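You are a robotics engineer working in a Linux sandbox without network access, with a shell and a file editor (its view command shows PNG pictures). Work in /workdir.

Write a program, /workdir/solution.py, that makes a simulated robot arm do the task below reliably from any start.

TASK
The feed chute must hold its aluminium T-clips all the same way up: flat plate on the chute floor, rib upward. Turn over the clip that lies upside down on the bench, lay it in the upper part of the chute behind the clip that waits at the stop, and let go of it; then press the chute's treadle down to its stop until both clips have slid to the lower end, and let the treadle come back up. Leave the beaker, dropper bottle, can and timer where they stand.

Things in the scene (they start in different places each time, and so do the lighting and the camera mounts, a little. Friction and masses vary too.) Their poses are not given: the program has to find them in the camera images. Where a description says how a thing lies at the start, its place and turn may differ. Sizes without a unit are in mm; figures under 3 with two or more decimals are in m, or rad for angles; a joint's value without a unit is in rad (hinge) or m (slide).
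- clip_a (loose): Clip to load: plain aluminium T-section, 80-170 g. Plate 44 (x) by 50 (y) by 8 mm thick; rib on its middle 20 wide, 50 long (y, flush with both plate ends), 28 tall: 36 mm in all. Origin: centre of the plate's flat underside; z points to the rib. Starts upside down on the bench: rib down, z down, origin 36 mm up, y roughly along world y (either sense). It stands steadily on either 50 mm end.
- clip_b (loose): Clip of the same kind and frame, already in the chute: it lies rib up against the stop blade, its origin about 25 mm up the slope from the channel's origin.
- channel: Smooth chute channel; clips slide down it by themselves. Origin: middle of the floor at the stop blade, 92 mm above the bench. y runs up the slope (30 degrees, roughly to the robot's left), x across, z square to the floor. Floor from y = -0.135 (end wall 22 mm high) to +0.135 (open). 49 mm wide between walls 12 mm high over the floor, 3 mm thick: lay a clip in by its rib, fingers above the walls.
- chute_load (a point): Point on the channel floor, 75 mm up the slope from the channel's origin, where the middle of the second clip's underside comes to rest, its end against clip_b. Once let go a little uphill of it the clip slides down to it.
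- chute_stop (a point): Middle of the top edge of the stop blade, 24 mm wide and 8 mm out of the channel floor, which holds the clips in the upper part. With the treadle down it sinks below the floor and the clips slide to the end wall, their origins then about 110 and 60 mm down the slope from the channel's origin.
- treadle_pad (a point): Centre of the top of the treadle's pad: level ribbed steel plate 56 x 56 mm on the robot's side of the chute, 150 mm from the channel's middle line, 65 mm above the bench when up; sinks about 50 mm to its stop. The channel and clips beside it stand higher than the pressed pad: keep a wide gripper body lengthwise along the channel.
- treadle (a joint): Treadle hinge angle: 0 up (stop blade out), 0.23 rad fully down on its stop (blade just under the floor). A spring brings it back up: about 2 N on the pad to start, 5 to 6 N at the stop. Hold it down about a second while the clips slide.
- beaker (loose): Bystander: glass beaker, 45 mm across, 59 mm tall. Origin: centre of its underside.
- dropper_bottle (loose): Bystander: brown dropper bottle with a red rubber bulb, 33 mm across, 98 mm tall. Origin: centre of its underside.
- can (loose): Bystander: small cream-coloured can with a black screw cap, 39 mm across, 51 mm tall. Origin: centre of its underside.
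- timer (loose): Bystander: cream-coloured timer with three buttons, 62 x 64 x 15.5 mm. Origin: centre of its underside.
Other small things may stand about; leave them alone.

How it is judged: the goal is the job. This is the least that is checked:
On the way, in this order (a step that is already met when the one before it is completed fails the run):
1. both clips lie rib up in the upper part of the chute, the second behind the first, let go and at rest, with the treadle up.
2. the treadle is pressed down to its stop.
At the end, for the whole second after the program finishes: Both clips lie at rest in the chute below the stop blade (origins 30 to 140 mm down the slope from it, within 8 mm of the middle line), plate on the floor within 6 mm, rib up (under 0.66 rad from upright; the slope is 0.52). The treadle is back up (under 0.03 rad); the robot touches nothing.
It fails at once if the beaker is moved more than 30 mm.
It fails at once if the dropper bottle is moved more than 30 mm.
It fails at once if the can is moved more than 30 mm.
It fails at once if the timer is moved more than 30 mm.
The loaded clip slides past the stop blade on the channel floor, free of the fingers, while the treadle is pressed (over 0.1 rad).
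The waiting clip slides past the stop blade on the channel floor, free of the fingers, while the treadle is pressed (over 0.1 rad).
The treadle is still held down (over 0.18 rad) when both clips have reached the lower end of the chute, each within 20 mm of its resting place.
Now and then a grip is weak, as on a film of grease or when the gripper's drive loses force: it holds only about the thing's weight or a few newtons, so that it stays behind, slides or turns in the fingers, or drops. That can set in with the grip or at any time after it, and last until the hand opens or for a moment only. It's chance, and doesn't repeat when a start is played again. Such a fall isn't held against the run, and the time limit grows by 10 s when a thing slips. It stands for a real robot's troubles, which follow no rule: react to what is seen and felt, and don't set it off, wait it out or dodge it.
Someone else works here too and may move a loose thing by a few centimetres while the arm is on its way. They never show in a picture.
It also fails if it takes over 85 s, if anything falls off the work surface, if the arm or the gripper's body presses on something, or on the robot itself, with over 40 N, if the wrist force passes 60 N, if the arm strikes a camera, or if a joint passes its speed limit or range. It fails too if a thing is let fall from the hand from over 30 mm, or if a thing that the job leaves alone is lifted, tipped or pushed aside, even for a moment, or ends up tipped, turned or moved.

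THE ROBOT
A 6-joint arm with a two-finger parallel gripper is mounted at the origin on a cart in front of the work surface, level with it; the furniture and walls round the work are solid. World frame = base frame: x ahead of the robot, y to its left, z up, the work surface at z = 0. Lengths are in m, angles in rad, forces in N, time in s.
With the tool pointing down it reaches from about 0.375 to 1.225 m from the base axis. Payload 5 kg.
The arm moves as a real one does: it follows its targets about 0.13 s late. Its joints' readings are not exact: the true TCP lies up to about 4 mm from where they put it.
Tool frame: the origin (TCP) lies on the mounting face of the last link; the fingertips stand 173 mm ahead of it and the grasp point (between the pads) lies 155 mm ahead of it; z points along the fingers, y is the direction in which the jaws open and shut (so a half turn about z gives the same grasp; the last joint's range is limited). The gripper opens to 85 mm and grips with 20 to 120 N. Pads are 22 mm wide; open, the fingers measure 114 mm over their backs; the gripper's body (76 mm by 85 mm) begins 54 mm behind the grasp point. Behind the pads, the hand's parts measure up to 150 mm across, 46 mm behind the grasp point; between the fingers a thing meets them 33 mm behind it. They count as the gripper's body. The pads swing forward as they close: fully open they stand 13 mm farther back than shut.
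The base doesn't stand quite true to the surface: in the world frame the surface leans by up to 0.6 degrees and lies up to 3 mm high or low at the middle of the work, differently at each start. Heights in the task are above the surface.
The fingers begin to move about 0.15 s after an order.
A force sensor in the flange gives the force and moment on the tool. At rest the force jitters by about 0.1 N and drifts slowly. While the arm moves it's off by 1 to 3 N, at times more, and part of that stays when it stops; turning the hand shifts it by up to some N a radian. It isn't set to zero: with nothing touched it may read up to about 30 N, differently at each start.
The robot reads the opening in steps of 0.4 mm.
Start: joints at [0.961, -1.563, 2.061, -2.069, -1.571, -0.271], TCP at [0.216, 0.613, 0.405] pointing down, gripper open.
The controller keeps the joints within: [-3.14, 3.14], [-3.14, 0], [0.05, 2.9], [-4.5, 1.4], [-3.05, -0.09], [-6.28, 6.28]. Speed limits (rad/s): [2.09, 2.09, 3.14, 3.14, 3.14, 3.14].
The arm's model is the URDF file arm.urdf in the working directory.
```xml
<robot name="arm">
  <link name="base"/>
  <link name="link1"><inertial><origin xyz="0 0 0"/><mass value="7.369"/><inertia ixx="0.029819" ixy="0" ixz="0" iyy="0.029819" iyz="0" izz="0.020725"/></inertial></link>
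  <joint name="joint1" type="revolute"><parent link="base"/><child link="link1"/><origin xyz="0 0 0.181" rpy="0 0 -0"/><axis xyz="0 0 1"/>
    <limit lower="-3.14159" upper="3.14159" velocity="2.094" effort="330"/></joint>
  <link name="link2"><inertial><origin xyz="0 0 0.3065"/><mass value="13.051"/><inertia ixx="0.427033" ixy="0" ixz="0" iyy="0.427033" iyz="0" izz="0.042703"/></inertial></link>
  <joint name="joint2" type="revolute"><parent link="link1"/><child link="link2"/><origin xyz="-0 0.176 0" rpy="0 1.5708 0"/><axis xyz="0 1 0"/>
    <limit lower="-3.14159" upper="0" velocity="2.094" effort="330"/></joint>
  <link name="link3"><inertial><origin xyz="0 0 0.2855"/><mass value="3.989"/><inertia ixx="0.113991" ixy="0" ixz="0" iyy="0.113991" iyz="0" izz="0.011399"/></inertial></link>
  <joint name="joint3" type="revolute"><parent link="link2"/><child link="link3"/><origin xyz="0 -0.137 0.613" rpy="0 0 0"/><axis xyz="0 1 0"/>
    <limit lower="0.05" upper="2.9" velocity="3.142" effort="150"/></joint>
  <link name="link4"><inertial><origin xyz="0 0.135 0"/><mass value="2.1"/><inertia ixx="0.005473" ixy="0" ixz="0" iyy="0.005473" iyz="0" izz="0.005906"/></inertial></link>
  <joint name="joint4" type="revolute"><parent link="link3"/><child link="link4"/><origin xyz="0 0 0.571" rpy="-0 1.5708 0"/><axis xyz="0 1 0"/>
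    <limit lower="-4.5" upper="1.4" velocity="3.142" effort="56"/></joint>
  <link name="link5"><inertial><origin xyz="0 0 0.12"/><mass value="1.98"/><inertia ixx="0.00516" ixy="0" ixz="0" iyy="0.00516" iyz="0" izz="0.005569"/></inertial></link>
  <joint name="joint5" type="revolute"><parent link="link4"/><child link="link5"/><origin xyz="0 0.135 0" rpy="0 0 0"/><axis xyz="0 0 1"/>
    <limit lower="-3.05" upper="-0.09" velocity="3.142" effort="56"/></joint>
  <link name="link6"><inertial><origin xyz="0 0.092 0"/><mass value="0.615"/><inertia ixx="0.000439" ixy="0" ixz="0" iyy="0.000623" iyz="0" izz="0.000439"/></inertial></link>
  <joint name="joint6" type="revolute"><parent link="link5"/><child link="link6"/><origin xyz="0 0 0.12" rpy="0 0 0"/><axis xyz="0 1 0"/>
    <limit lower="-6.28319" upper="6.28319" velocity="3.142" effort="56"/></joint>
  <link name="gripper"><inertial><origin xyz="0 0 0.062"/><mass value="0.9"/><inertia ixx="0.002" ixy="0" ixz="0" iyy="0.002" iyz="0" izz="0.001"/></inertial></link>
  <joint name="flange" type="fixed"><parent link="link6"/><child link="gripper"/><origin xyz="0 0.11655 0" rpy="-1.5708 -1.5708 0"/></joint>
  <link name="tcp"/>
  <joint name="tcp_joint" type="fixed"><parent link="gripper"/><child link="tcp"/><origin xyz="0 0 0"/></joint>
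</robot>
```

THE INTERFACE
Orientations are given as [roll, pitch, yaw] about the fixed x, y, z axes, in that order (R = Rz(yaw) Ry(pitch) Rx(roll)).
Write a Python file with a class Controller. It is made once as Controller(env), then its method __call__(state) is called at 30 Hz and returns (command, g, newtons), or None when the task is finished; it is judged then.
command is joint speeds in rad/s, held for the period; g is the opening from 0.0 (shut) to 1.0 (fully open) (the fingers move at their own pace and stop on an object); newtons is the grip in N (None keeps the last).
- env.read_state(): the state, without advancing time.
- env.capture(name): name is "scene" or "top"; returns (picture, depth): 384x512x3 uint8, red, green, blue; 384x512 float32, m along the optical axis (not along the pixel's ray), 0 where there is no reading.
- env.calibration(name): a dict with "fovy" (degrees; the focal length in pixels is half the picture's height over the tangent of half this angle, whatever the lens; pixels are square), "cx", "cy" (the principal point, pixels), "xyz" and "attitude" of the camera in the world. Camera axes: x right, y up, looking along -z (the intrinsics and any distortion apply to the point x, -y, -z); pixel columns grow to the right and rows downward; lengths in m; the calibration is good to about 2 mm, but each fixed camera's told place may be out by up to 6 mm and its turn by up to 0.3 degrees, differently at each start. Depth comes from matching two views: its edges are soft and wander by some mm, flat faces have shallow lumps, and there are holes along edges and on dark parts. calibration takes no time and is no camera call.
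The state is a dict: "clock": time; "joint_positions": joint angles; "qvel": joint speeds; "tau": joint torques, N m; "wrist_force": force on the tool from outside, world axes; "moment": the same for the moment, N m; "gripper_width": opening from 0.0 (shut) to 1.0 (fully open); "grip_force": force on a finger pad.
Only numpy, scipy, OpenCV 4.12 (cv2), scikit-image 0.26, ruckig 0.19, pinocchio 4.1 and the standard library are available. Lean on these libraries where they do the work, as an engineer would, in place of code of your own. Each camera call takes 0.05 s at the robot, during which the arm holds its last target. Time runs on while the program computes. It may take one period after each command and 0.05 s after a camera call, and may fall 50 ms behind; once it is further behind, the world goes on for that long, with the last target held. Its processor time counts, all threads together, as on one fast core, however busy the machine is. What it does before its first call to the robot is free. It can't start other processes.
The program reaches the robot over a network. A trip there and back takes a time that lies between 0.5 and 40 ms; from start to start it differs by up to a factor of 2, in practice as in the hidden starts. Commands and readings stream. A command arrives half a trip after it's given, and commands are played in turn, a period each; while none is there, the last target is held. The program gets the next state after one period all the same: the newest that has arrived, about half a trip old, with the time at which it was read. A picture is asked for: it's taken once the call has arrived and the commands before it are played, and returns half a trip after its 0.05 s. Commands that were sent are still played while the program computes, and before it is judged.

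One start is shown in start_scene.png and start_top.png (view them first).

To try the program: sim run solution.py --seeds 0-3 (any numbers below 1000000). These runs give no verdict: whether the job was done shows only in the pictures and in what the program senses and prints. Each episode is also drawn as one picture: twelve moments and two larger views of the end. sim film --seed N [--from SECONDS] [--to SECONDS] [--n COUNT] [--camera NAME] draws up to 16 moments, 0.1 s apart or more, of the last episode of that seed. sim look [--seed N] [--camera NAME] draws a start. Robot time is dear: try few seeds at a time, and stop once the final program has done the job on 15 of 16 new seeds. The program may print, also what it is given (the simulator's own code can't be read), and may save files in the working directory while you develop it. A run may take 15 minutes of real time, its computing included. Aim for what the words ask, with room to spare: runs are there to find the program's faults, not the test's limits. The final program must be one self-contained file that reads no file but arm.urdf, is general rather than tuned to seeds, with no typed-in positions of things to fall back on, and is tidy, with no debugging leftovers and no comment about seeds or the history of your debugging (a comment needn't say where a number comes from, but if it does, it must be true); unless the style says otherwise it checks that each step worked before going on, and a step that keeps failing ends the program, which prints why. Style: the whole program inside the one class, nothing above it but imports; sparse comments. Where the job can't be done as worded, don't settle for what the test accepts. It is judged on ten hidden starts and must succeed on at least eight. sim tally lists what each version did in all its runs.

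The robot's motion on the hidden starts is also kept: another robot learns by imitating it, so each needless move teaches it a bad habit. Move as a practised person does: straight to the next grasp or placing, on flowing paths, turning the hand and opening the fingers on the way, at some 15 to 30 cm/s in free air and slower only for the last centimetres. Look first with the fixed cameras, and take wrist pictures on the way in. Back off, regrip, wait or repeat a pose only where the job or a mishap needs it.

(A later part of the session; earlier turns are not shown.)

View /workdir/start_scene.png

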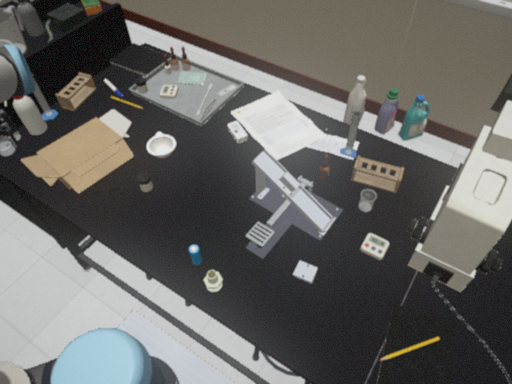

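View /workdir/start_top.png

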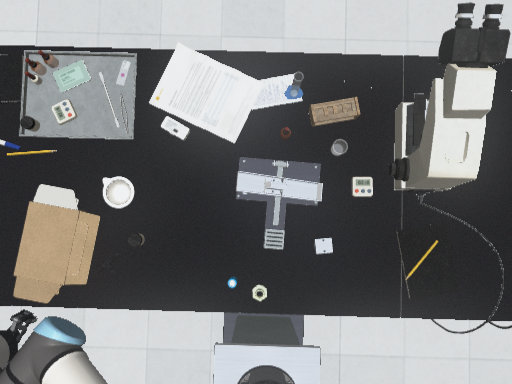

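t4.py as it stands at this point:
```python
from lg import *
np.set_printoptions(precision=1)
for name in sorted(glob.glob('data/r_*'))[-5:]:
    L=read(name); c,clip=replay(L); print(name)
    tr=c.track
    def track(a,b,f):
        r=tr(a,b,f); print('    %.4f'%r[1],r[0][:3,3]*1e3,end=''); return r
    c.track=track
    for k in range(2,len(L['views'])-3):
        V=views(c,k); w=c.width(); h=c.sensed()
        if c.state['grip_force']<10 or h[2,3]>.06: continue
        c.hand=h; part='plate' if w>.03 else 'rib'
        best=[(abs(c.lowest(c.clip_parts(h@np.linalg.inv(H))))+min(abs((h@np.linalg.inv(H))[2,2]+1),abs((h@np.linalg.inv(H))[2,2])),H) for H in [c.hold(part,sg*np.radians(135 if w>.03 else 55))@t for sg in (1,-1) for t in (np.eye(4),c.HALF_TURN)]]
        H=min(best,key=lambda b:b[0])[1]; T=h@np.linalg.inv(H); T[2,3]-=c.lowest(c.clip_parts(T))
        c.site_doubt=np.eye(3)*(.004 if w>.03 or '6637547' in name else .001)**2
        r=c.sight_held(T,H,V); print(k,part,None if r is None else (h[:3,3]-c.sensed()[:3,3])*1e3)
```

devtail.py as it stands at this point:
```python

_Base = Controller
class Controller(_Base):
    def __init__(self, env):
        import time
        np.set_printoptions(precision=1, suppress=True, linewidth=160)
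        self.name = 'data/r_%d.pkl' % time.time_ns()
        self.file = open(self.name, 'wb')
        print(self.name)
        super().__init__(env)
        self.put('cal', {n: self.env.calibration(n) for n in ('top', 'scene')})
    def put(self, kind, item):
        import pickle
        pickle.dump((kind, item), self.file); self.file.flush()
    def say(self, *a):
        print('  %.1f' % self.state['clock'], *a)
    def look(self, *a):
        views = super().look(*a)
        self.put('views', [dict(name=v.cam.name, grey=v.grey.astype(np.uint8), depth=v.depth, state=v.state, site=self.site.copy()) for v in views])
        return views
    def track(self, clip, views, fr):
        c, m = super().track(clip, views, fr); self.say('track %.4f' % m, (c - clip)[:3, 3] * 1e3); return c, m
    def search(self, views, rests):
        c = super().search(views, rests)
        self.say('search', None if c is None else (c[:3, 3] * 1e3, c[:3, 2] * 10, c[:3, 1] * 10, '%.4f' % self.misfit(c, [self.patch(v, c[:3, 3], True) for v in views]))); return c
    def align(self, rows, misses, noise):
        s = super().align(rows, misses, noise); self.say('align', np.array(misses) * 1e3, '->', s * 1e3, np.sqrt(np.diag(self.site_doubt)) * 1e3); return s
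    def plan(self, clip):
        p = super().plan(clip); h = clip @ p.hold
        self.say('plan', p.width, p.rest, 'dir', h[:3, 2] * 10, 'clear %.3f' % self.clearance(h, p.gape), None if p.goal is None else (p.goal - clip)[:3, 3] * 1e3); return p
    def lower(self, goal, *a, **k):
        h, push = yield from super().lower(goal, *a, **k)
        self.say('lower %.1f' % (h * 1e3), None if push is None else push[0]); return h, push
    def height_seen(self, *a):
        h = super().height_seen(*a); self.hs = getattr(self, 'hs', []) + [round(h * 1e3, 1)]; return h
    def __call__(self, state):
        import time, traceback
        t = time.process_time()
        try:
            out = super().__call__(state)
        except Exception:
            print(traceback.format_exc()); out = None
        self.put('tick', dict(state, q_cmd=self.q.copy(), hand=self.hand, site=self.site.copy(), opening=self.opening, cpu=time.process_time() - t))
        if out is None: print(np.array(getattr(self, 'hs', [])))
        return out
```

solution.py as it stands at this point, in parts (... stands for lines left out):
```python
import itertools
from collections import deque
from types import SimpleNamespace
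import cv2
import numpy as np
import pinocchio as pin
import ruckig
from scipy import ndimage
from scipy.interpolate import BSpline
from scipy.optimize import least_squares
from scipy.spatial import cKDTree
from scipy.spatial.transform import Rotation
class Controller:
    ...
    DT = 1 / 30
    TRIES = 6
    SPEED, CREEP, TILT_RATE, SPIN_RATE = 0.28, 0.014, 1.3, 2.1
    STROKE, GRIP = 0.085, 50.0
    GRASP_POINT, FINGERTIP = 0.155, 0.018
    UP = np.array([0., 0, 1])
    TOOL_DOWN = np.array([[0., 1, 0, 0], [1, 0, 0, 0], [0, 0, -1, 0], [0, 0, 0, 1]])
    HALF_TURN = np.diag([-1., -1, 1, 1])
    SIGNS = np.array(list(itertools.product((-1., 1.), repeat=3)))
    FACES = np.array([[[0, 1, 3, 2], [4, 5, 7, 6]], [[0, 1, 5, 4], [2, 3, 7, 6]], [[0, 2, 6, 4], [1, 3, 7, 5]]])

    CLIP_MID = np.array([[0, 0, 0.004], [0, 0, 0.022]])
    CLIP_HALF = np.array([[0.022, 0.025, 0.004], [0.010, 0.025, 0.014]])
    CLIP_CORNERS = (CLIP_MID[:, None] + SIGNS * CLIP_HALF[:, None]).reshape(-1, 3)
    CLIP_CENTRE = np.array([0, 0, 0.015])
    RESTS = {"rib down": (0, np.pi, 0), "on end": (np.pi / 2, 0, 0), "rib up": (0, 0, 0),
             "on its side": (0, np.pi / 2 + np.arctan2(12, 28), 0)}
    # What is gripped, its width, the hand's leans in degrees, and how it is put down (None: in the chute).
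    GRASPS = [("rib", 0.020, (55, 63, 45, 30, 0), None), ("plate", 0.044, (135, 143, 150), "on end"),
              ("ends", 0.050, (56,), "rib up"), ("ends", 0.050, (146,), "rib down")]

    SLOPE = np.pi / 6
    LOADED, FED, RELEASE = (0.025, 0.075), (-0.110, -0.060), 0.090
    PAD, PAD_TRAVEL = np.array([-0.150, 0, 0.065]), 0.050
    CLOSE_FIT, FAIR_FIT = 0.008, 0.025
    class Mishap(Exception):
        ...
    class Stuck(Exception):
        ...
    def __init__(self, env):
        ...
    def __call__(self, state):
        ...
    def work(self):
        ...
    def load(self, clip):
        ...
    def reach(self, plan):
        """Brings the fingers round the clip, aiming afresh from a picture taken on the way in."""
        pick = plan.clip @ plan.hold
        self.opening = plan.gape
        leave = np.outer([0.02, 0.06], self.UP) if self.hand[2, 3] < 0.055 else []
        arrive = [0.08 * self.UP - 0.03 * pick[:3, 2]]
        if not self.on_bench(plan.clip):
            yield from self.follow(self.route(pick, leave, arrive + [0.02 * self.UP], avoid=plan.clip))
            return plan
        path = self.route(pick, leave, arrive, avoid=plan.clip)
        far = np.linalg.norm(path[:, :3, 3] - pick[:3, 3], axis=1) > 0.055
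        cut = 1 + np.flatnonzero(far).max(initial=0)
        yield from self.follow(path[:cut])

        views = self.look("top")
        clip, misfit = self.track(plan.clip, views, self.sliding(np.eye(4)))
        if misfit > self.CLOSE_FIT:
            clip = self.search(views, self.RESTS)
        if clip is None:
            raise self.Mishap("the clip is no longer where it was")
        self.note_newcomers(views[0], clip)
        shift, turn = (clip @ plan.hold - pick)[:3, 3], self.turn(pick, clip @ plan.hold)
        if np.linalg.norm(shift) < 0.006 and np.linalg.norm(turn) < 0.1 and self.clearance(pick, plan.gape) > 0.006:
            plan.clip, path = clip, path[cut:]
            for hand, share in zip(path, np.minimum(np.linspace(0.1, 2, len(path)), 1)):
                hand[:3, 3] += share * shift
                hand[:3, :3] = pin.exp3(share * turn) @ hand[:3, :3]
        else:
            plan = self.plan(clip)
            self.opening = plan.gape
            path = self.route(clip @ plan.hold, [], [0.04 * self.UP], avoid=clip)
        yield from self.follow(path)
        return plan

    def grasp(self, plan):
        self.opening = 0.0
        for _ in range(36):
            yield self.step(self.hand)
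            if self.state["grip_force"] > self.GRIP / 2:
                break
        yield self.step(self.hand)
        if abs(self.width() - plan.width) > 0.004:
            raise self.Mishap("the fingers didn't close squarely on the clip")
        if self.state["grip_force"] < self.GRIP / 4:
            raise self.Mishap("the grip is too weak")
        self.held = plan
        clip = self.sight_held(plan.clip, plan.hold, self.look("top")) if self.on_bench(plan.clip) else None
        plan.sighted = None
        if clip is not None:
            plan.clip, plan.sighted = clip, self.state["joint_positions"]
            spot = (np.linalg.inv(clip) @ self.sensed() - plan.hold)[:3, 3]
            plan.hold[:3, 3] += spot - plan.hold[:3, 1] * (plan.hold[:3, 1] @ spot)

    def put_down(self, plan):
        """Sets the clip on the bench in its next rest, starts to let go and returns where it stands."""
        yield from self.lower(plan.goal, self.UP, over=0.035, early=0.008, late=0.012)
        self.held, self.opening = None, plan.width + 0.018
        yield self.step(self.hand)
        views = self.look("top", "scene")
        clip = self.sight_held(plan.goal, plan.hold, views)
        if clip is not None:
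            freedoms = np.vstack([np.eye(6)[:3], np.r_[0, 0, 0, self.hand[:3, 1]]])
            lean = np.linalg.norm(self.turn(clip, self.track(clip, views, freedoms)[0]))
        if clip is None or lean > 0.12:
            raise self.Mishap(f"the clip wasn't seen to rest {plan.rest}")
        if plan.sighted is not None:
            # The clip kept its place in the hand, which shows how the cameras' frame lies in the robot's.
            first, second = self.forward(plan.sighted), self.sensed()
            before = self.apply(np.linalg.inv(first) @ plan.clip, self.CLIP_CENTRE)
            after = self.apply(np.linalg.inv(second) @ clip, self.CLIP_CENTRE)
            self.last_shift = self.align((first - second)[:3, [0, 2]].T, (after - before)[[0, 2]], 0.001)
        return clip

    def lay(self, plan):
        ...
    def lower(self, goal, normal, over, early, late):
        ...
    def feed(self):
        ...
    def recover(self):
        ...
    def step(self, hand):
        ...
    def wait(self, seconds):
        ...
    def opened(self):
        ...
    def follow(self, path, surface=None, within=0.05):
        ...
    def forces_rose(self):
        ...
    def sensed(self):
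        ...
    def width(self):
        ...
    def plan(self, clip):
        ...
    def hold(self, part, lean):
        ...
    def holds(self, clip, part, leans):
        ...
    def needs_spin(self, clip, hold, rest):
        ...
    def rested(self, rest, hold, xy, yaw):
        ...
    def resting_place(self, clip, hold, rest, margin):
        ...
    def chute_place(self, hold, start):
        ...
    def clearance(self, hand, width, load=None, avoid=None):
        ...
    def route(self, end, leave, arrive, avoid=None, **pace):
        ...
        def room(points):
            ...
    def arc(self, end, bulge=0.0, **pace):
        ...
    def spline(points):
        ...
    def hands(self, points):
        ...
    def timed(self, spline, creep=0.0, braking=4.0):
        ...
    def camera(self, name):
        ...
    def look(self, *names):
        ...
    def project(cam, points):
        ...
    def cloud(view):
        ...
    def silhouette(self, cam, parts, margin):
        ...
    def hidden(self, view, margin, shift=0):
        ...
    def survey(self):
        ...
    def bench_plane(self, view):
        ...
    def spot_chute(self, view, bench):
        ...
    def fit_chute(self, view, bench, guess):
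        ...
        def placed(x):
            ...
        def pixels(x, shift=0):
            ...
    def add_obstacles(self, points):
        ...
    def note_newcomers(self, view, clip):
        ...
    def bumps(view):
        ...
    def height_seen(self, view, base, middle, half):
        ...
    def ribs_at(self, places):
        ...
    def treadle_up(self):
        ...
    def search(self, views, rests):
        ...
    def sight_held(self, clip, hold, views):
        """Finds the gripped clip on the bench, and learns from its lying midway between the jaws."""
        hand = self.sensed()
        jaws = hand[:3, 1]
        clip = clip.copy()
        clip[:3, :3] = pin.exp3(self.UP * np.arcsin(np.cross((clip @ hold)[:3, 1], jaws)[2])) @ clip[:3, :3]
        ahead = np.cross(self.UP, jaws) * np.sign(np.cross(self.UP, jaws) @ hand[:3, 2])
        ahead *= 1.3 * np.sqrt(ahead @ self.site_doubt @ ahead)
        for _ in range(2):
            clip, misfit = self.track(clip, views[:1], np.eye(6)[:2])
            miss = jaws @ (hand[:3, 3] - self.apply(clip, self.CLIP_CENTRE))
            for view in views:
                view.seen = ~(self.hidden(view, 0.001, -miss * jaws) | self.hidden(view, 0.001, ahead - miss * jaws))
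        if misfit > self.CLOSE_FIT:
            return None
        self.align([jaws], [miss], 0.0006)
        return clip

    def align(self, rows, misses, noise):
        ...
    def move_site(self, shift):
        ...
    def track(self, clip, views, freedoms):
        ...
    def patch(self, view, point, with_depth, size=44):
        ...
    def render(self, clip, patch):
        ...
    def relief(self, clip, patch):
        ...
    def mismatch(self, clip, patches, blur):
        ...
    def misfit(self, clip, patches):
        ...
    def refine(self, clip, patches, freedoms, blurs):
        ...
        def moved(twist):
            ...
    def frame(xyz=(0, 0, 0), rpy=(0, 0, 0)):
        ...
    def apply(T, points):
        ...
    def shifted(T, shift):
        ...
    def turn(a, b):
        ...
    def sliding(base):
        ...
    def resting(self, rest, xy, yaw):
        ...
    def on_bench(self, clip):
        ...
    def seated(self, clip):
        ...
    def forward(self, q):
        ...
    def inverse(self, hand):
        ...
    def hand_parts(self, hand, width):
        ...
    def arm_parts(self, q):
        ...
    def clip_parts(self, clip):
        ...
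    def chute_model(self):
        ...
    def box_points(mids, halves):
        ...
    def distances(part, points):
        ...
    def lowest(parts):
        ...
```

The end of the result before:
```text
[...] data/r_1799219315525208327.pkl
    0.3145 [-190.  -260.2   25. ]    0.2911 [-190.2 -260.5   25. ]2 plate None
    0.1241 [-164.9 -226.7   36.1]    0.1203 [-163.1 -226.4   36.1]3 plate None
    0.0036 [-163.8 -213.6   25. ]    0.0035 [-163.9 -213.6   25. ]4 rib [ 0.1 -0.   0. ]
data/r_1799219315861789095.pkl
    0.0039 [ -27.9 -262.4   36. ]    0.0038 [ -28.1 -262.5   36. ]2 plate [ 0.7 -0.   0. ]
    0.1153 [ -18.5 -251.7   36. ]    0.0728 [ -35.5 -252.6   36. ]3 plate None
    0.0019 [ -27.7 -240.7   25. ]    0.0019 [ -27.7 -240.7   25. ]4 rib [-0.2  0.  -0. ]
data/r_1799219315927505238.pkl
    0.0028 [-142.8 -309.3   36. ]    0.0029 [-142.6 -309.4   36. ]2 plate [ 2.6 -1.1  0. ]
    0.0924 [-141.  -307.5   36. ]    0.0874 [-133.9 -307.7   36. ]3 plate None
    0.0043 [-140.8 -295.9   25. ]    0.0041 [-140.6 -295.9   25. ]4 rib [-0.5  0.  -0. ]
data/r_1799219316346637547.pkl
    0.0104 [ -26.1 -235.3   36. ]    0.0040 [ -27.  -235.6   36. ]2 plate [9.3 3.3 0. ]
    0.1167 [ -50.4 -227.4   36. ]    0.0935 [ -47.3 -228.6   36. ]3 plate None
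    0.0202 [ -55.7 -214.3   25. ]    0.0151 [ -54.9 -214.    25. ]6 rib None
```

```bash
cd /workdir; python3 - <<'E'
s=open('t4.py').read()
s=s.replace("min(abs((h@np.linalg.inv(H))[2,2]+1),abs((h@np.linalg.inv(H))[2,2]))","abs((h@np.linalg.inv(H))[2,2]+(k==2))")
s=s.replace("r=c.sight_held(T,H,V);","print(k,h[:3,3]*1e3,end=''); r=c.sight_held(T,H,V); T=T if r is None else r; p=c.patch(V[0],T[:3,3],False); e,cv=c.mismatch(T,[p],.7); tiles.append(np.vstack([p.grey*(.5+.5*p.seen),128+400*e[0]]));")
s=s.replace("for name in","tiles=[]\nfor name in")+"cv2.imwrite('pics/fit.png',cv2.resize(np.hstack(tiles[-9:]).clip(0,255).astype(np.uint8),None,fx=5,fy=5,interpolation=0))\n"
open('t4.py','w').write(s)
E
python3 t4.py
```

View /workdir/pics/fit.png

```text
data/r_1799218683112929005.pkl
2 [ -38.5 -253.4   32.2]    0.0023 [ -38.1 -245.1   36. ]    0.0026 [ -38.  -245.1   36. ]2 plate [ 1.7 -0.5  0. ]
3 [ -35.7 -235.4   34.9]    0.0018 [ -37.4 -235.6   25. ]    0.0016 [ -37.4 -235.7   25. ]3 plate [1.7 0.  0. ]
4 [ -37.3 -273.1   33.3]    0.0017 [ -36.9 -234.8   25. ]    0.0017 [ -36.9 -234.8   25. ]4 rib [-0.3 -0.  -0. ]
data/r_1799219315525208327.pkl
2 [-188.8 -253.7   32.2]    0.0036 [-188.  -246.2   36. ]    0.0037 [-188.1 -246.2   36. ]2 plate [ 0.7 -0.1  0. ]
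3 [-162.4 -210.9   30.6]    0.0027 [-163.9 -214.    25. ]    0.0024 [-163.9 -214.    25. ]3 plate [ 1.5 -0.   0. ]
4 [-163.8 -251.5   33.3]    0.0036 [-163.8 -213.6   25. ]    0.0035 [-163.9 -213.6   25. ]4 rib [ 0.1 -0.   0. ]
data/r_1799219315861789095.pkl
2 [ -27.8 -270.3   32.1]    0.0039 [ -27.9 -262.4   36. ]    0.0038 [ -28.1 -262.5   36. ]2 plate [ 0.7 -0.   0. ]
3 [ -27.3 -252.3   35.1]    0.0028 [ -28.1 -241.6   25. ]    0.0033 [ -28.1 -241.7   25. ]3 plate [0.8 0.  0. ]
4 [ -28.  -279.    33.3]    0.0019 [ -27.7 -240.7   25. ]    0.0019 [ -27.7 -240.7   25. ]4 rib [-0.2  0.  -0. ]
data/r_1799219315927505238.pkl
2 [-143.2 -318.2   32.2]    0.0028 [-142.8 -309.3   36. ]    0.0029 [-142.6 -309.4   36. ]2 plate [ 2.6 -1.1  0. ]
3 [-139.4 -300.8   36.4]    0.0030 [-141.4 -296.6   25. ]    0.0020 [-141.4 -296.3   25. ]3 plate [ 2. -0.  0.]
4 [-141.4 -334.    33.3]    0.0043 [-140.8 -295.9   25. ]    0.0041 [-140.6 -295.9   25. ]4 rib [-0.5  0.  -0. ]
data/r_1799219316346637547.pkl
2 [ -20.4 -223.9   32.2]    0.0104 [ -26.1 -235.3   36. ]    0.0040 [ -27.  -235.6   36. ]2 plate [9.3 3.3 0. ]
3 [ -41.4 -219.6   36.1]    0.0139 [ -50.7 -217.4   25. ]    0.0017 [ -51.  -217.3   25. ]3 plate [ 9.5 -1.   0. ]
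6 [ -54.9 -253.8   33.4]    0.0202 [ -55.7 -214.3   25. ]    0.0151 [ -54.9 -214.    25. ]6 rib None
```

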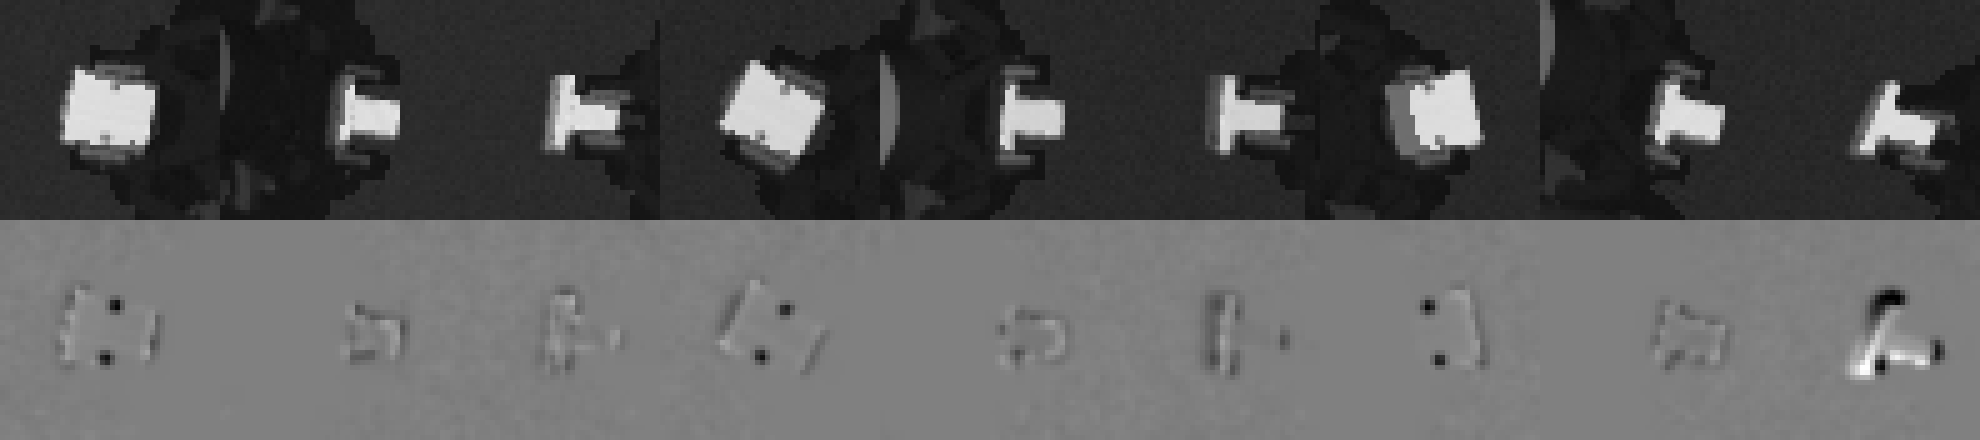

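```bash
cd /workdir; python3 - <<'E'
s=open('solution.py').read()
s=s.replace('''        if misfit > self.CLOSE_FIT:
            return None
        self.align([jaws], [miss], 0.0006)
        return clip
''','''        if misfit == np.inf:
            return None
        if misfit < self.FAIR_FIT:
            self.align([jaws], [miss], 0.0006 if misfit < self.CLOSE_FIT else 0.003)
        if misfit > 1.5 * self.CLOSE_FIT:
            raise self.Mishap("the clip sits askew in the fingers")
        return clip
''')
s=s.replace('''        self.held = plan
        clip = self.sight_held(plan.clip, plan.hold, self.look("top")) if self.on_bench(plan.clip) else None
        plan.sighted = None
''','''        clip = self.sight_held(plan.clip, plan.hold, self.look("top")) if self.on_bench(plan.clip) else None
        self.held, plan.sighted = plan, None
''')
s=s.replace('''        if clip is not None:
            freedoms = np.vstack([np.eye(6)[:3], np.r_[0, 0, 0, self.hand[:3, 1]]])
            lean = np.linalg.norm(self.turn(clip, self.track(clip, views, freedoms)[0]))
        if clip is None or lean > 0.12:
''','''        tipping = np.vstack([np.eye(6)[:3], np.r_[0, 0, 0, self.hand[:3, 1]]])
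        if clip is None or np.linalg.norm(self.turn(clip, self.track(clip, views, tipping)[0])) > 0.12:
''')
open('solution.py','w').write(s)
s=open('devtail.py').read()
s=s.replace("(c - clip)[:3, 3] * 1e3); return c, m","(c - clip)[:3, 3] * 1e3, '%.1f deg' % np.degrees(np.linalg.norm(self.turn(c, clip)))); return c, m")
open('devtail.py','w').write(s)
E
cat > faults.py <<'E'

_Dev = Controller
class Controller(_Dev):
    FAULTS = set(__FAULTS__)
    def once(self, name):
        if name in self.FAULTS:
            self.FAULTS.discard(name); self.say('FAULT', name); return True
    def lay(self, plan):
        if self.once('wall+'): self.move_site([0.0045, 0, 0])
        elif self.once('wall-'): self.move_site([-0.0075, 0, 0])
        elif self.once('low'): self.RELEASE = -0.08
        elif self.once('turn2'): plan.hold = plan.hold @ self.frame(rpy=[0, 0.5, 0])
        try:
            yield from super().lay(plan)
        finally:
            self.RELEASE = _Dev.RELEASE
    def put_down(self, plan):
        if self.once('behind'): self.gap = (0, 14)
        elif self.once('drop'): self.gap = (26, 34)
        elif self.once('turn1'): plan.hold = plan.hold @ self.frame(rpy=[0, 0.35, 0])
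        elif self.once('turn1-'): plan.hold = plan.hold @ self.frame(rpy=[0, -0.35, 0])
        self.n = 0
        return (yield from super().put_down(plan))
    def plan(self, clip):
        if self.once('side'):
            hold = next(h for h in self.holds(clip, 'ends', (146,)) if (clip @ h)[0, 2] > 0)
            yaw = np.arctan2(-clip[0, 1], clip[1, 1])
            goals = [self.rested('on its side', hold, clip[:2, 3], yaw + a) @ t for a in (0, np.pi) for t in (np.eye(4), self.HALF_TURN)]
            goal = min((g for g in goals if (g @ hold)[2, 2] < -.7), key=lambda g: np.linalg.norm(self.turn(clip, g)))
            return SimpleNamespace(clip=clip, hold=hold, width=.05, gape=.085, rest='on its side', goal=goal)
        return super().plan(clip)
    def __call__(self, state):
        out = super().__call__(state)
        self.n = getattr(self, 'n', 0) + 1
        a, b = getattr(self, 'gap', (0, 0))
        if out and a <= self.n < b: return out[0], 0.055 / .085, out[2]
        if self.n == b: self.gap = (0, 0)
        return out
E
cat > mk.sh <<'E'
#!/bin/bash
# mk.sh name "['fault',...]"
(cat solution.py devtail.py; sed "s/__FAULTS__/$2/" faults.py) > $1.py
E
chmod +x mk.sh; ./mk.sh devA "['wall+']"; ./mk.sh devB "['wall-','behind']"; sim run devA.py --seeds 4; sim run devB.py --seeds 6
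```

```text
seed 4: ran (22.82 s, 0.25 s of it while the program computed)
  peaks (forces smoothed over 0.04 s; joint_speed as a share of its limit): {'wrist_N': 12.76, 'joint_speed': 0.77}
  printed:
    data/r_1799219595878805929.pkl
      0.1 search (array([ -18. , -230.3,   36. ]), array([  0.,   0., -10.]), array([-3.4,  9.4,  0. ]), '0.0044')
      0.1 plan 0.044 on end dir [ 2.4 -6.7 -7.1] clear 0.026 [-23.4  14.9 -11. ]
      3.9 track 0.0073 [-0.2 -0.4  0. ] 0.4 deg
      5.2 track 0.0103 [-8.  -4.7  0. ] 0.0 deg
      5.2 track 0.0035 [-0.8 -0.3  0. ] 0.0 deg
      5.2 align [10.1] -> [9.3 3.4 0. ] [1.5 3.8 4. ]
      8.3 lower 2.4 [-1.9  1.8 11.5]
      8.4 track 0.0014 [-0.3  1.8  0. ] 0.0 deg
      8.4 track 0.0014 [0.  0.1 0. ] 0.0 deg
      8.4 align [-0.8] -> [ 0.6 -1.3  0. ] [0.6 1.9 4. ]
      8.4 track 0.0011 [-0.1  0.6  1.1] 1.0 deg
      8.4 align [-1.3  0.3] -> [ 0.  -0.1  0.7] [0.7 1.8 1.8]
      8.4 plan 0.02 None dir [ 0.6  5.7 -8.2] clear 0.040 None
      10.6 track 0.0019 [0.4 0.7 0. ] 0.0 deg
      10.6 track 0.0019 [ 0.1 -0.   0. ] 0.0 deg
      10.6 align [0.3] -> [-0.2  0.2  0.2] [0.6 1.7 1.8]
      10.6 FAULT wall+
      13.7 lower 9.1 [-1.3 -2.2  4. ]
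    Done: both clips lie at the lower end and the treadle is up.
    [33.9 34.9  7.2 -1.1 -9.5 -1.6 35.  30.4 54.3 55.7]
seed 4 drawn, picture: /workdir/pics/film_15_4.png
1 run
seed 6: ran (43.46 s, 0.62 s of it while the program computed)
  peaks (forces smoothed over 0.04 s; joint_speed as a share of its limit): {'wrist_N': 15.4, 'joint_speed': 0.57}
  printed:
    data/r_1799219704424455701.pkl
      0.1 search (array([ -91. , -411.5,   36. ]), array([  0.,   0., -10.]), array([-6.3,  7.7,  0. ]), '0.0055')
      0.1 plan 0.044 on end dir [-3.2  3.9 -8.7] clear 0.040 [ 25.  40. -11.]
      4.1 track 0.0028 [0.3 0.8 0. ] 0.6 deg
      5.4 track 0.0028 [1.4 0.7 0. ] 0.0 deg
      5.4 track 0.0030 [-0.1  0.   0. ] 0.0 deg
      5.4 align [-1.5] -> [-1.1 -0.9 -0. ] [2.6 3.2 4. ]
      5.4 FAULT behind
    6.1 s: the clip slipped out of the fingers
      6.7 search None
      10.3 search (array([ -89.5, -410.7,   36. ]), array([  0.,   0., -10.]), array([-6.1,  7.9,  0. ]), '0.0042')
      10.3 plan 0.044 on end dir [-3.1  4.  -8.7] clear 0.040 [ 25.  40. -11.]
      13.7 track 0.0032 [0.  0.7 0. ] 0.1 deg
      15.0 track 0.0032 [-0.1 -0.3  0. ] 0.0 deg
      15.0 track 0.0033 [-0.1 -0.1  0. ] 0.0 deg
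      15.0 align [0.5] -> [ 0.3  0.  -0. ] [2.5 3.2 4. ]
      18.1 lower -4.9 [-1.9  2.2 14.4]
      18.2 track 0.0035 [-1.1 -2.5  0. ] 0.0 deg
      18.2 track 0.0033 [-0.  0.  0.] 0.0 deg
      18.2 align [1.3] -> [ 1.3 -1.5  0. ] [0.7 1.3 4.1]
      18.2 track 0.0028 [ 0.3 -1.1 -2.4] 0.8 deg
      18.2 align [-4.3  1.9] -> [-0.1  0.4 -3.2] [0.7 0.8 0.8]
      18.2 plan 0.02 None dir [ 0.   5.7 -8.2] clear 0.040 None
      20.6 track 0.0024 [-0.1  0.6  0. ] 0.0 deg
      20.6 track 0.0024 [-0.  0.  0.] 0.0 deg
      20.6 align [0.2] -> [ 0.1 -0.   0. ] [0.6 0.9 0.9]
      20.6 FAULT wall-
      24.1 lower 11.0 [-0.9 -5.9 10.5]
    24.2 s: the clip doesn't go down to the channel's floor
      29.0 lower -4.1 [-1.9  1.5  7.8]
      30.4 search (array([ -67. , -374.1,    0. ]), array([ 0.,  0., 10.]), array([ 0., 10.,  0.]), '0.0029')
      30.4 plan 0.02 None dir [-0.  -7.1 -7.1] clear 0.040 None
      31.2 track 0.0026 [-0.3  1.5  0. ] 0.8 deg
      32.5 track 0.0020 [-1.8 -0.1  0. ] 0.0 deg
      32.5 track 0.0013 [-0.   0.1  0. ] 0.0 deg
      32.5 align [1.9] -> [ 1.  -0.   0.1] [0.6 0.9 1. ]
      36.4 lower -0.2 [-0.2 -2.5  3.4]
    Done: both clips lie at the lower end and the treadle is up.
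    [34.5 33.5  3.5 -1.7 -2.9 -2.  32.2 30.1 47.8 51.1]
seed 6 drawn, picture: /workdir/pics/film_16_6.png
1 run
```

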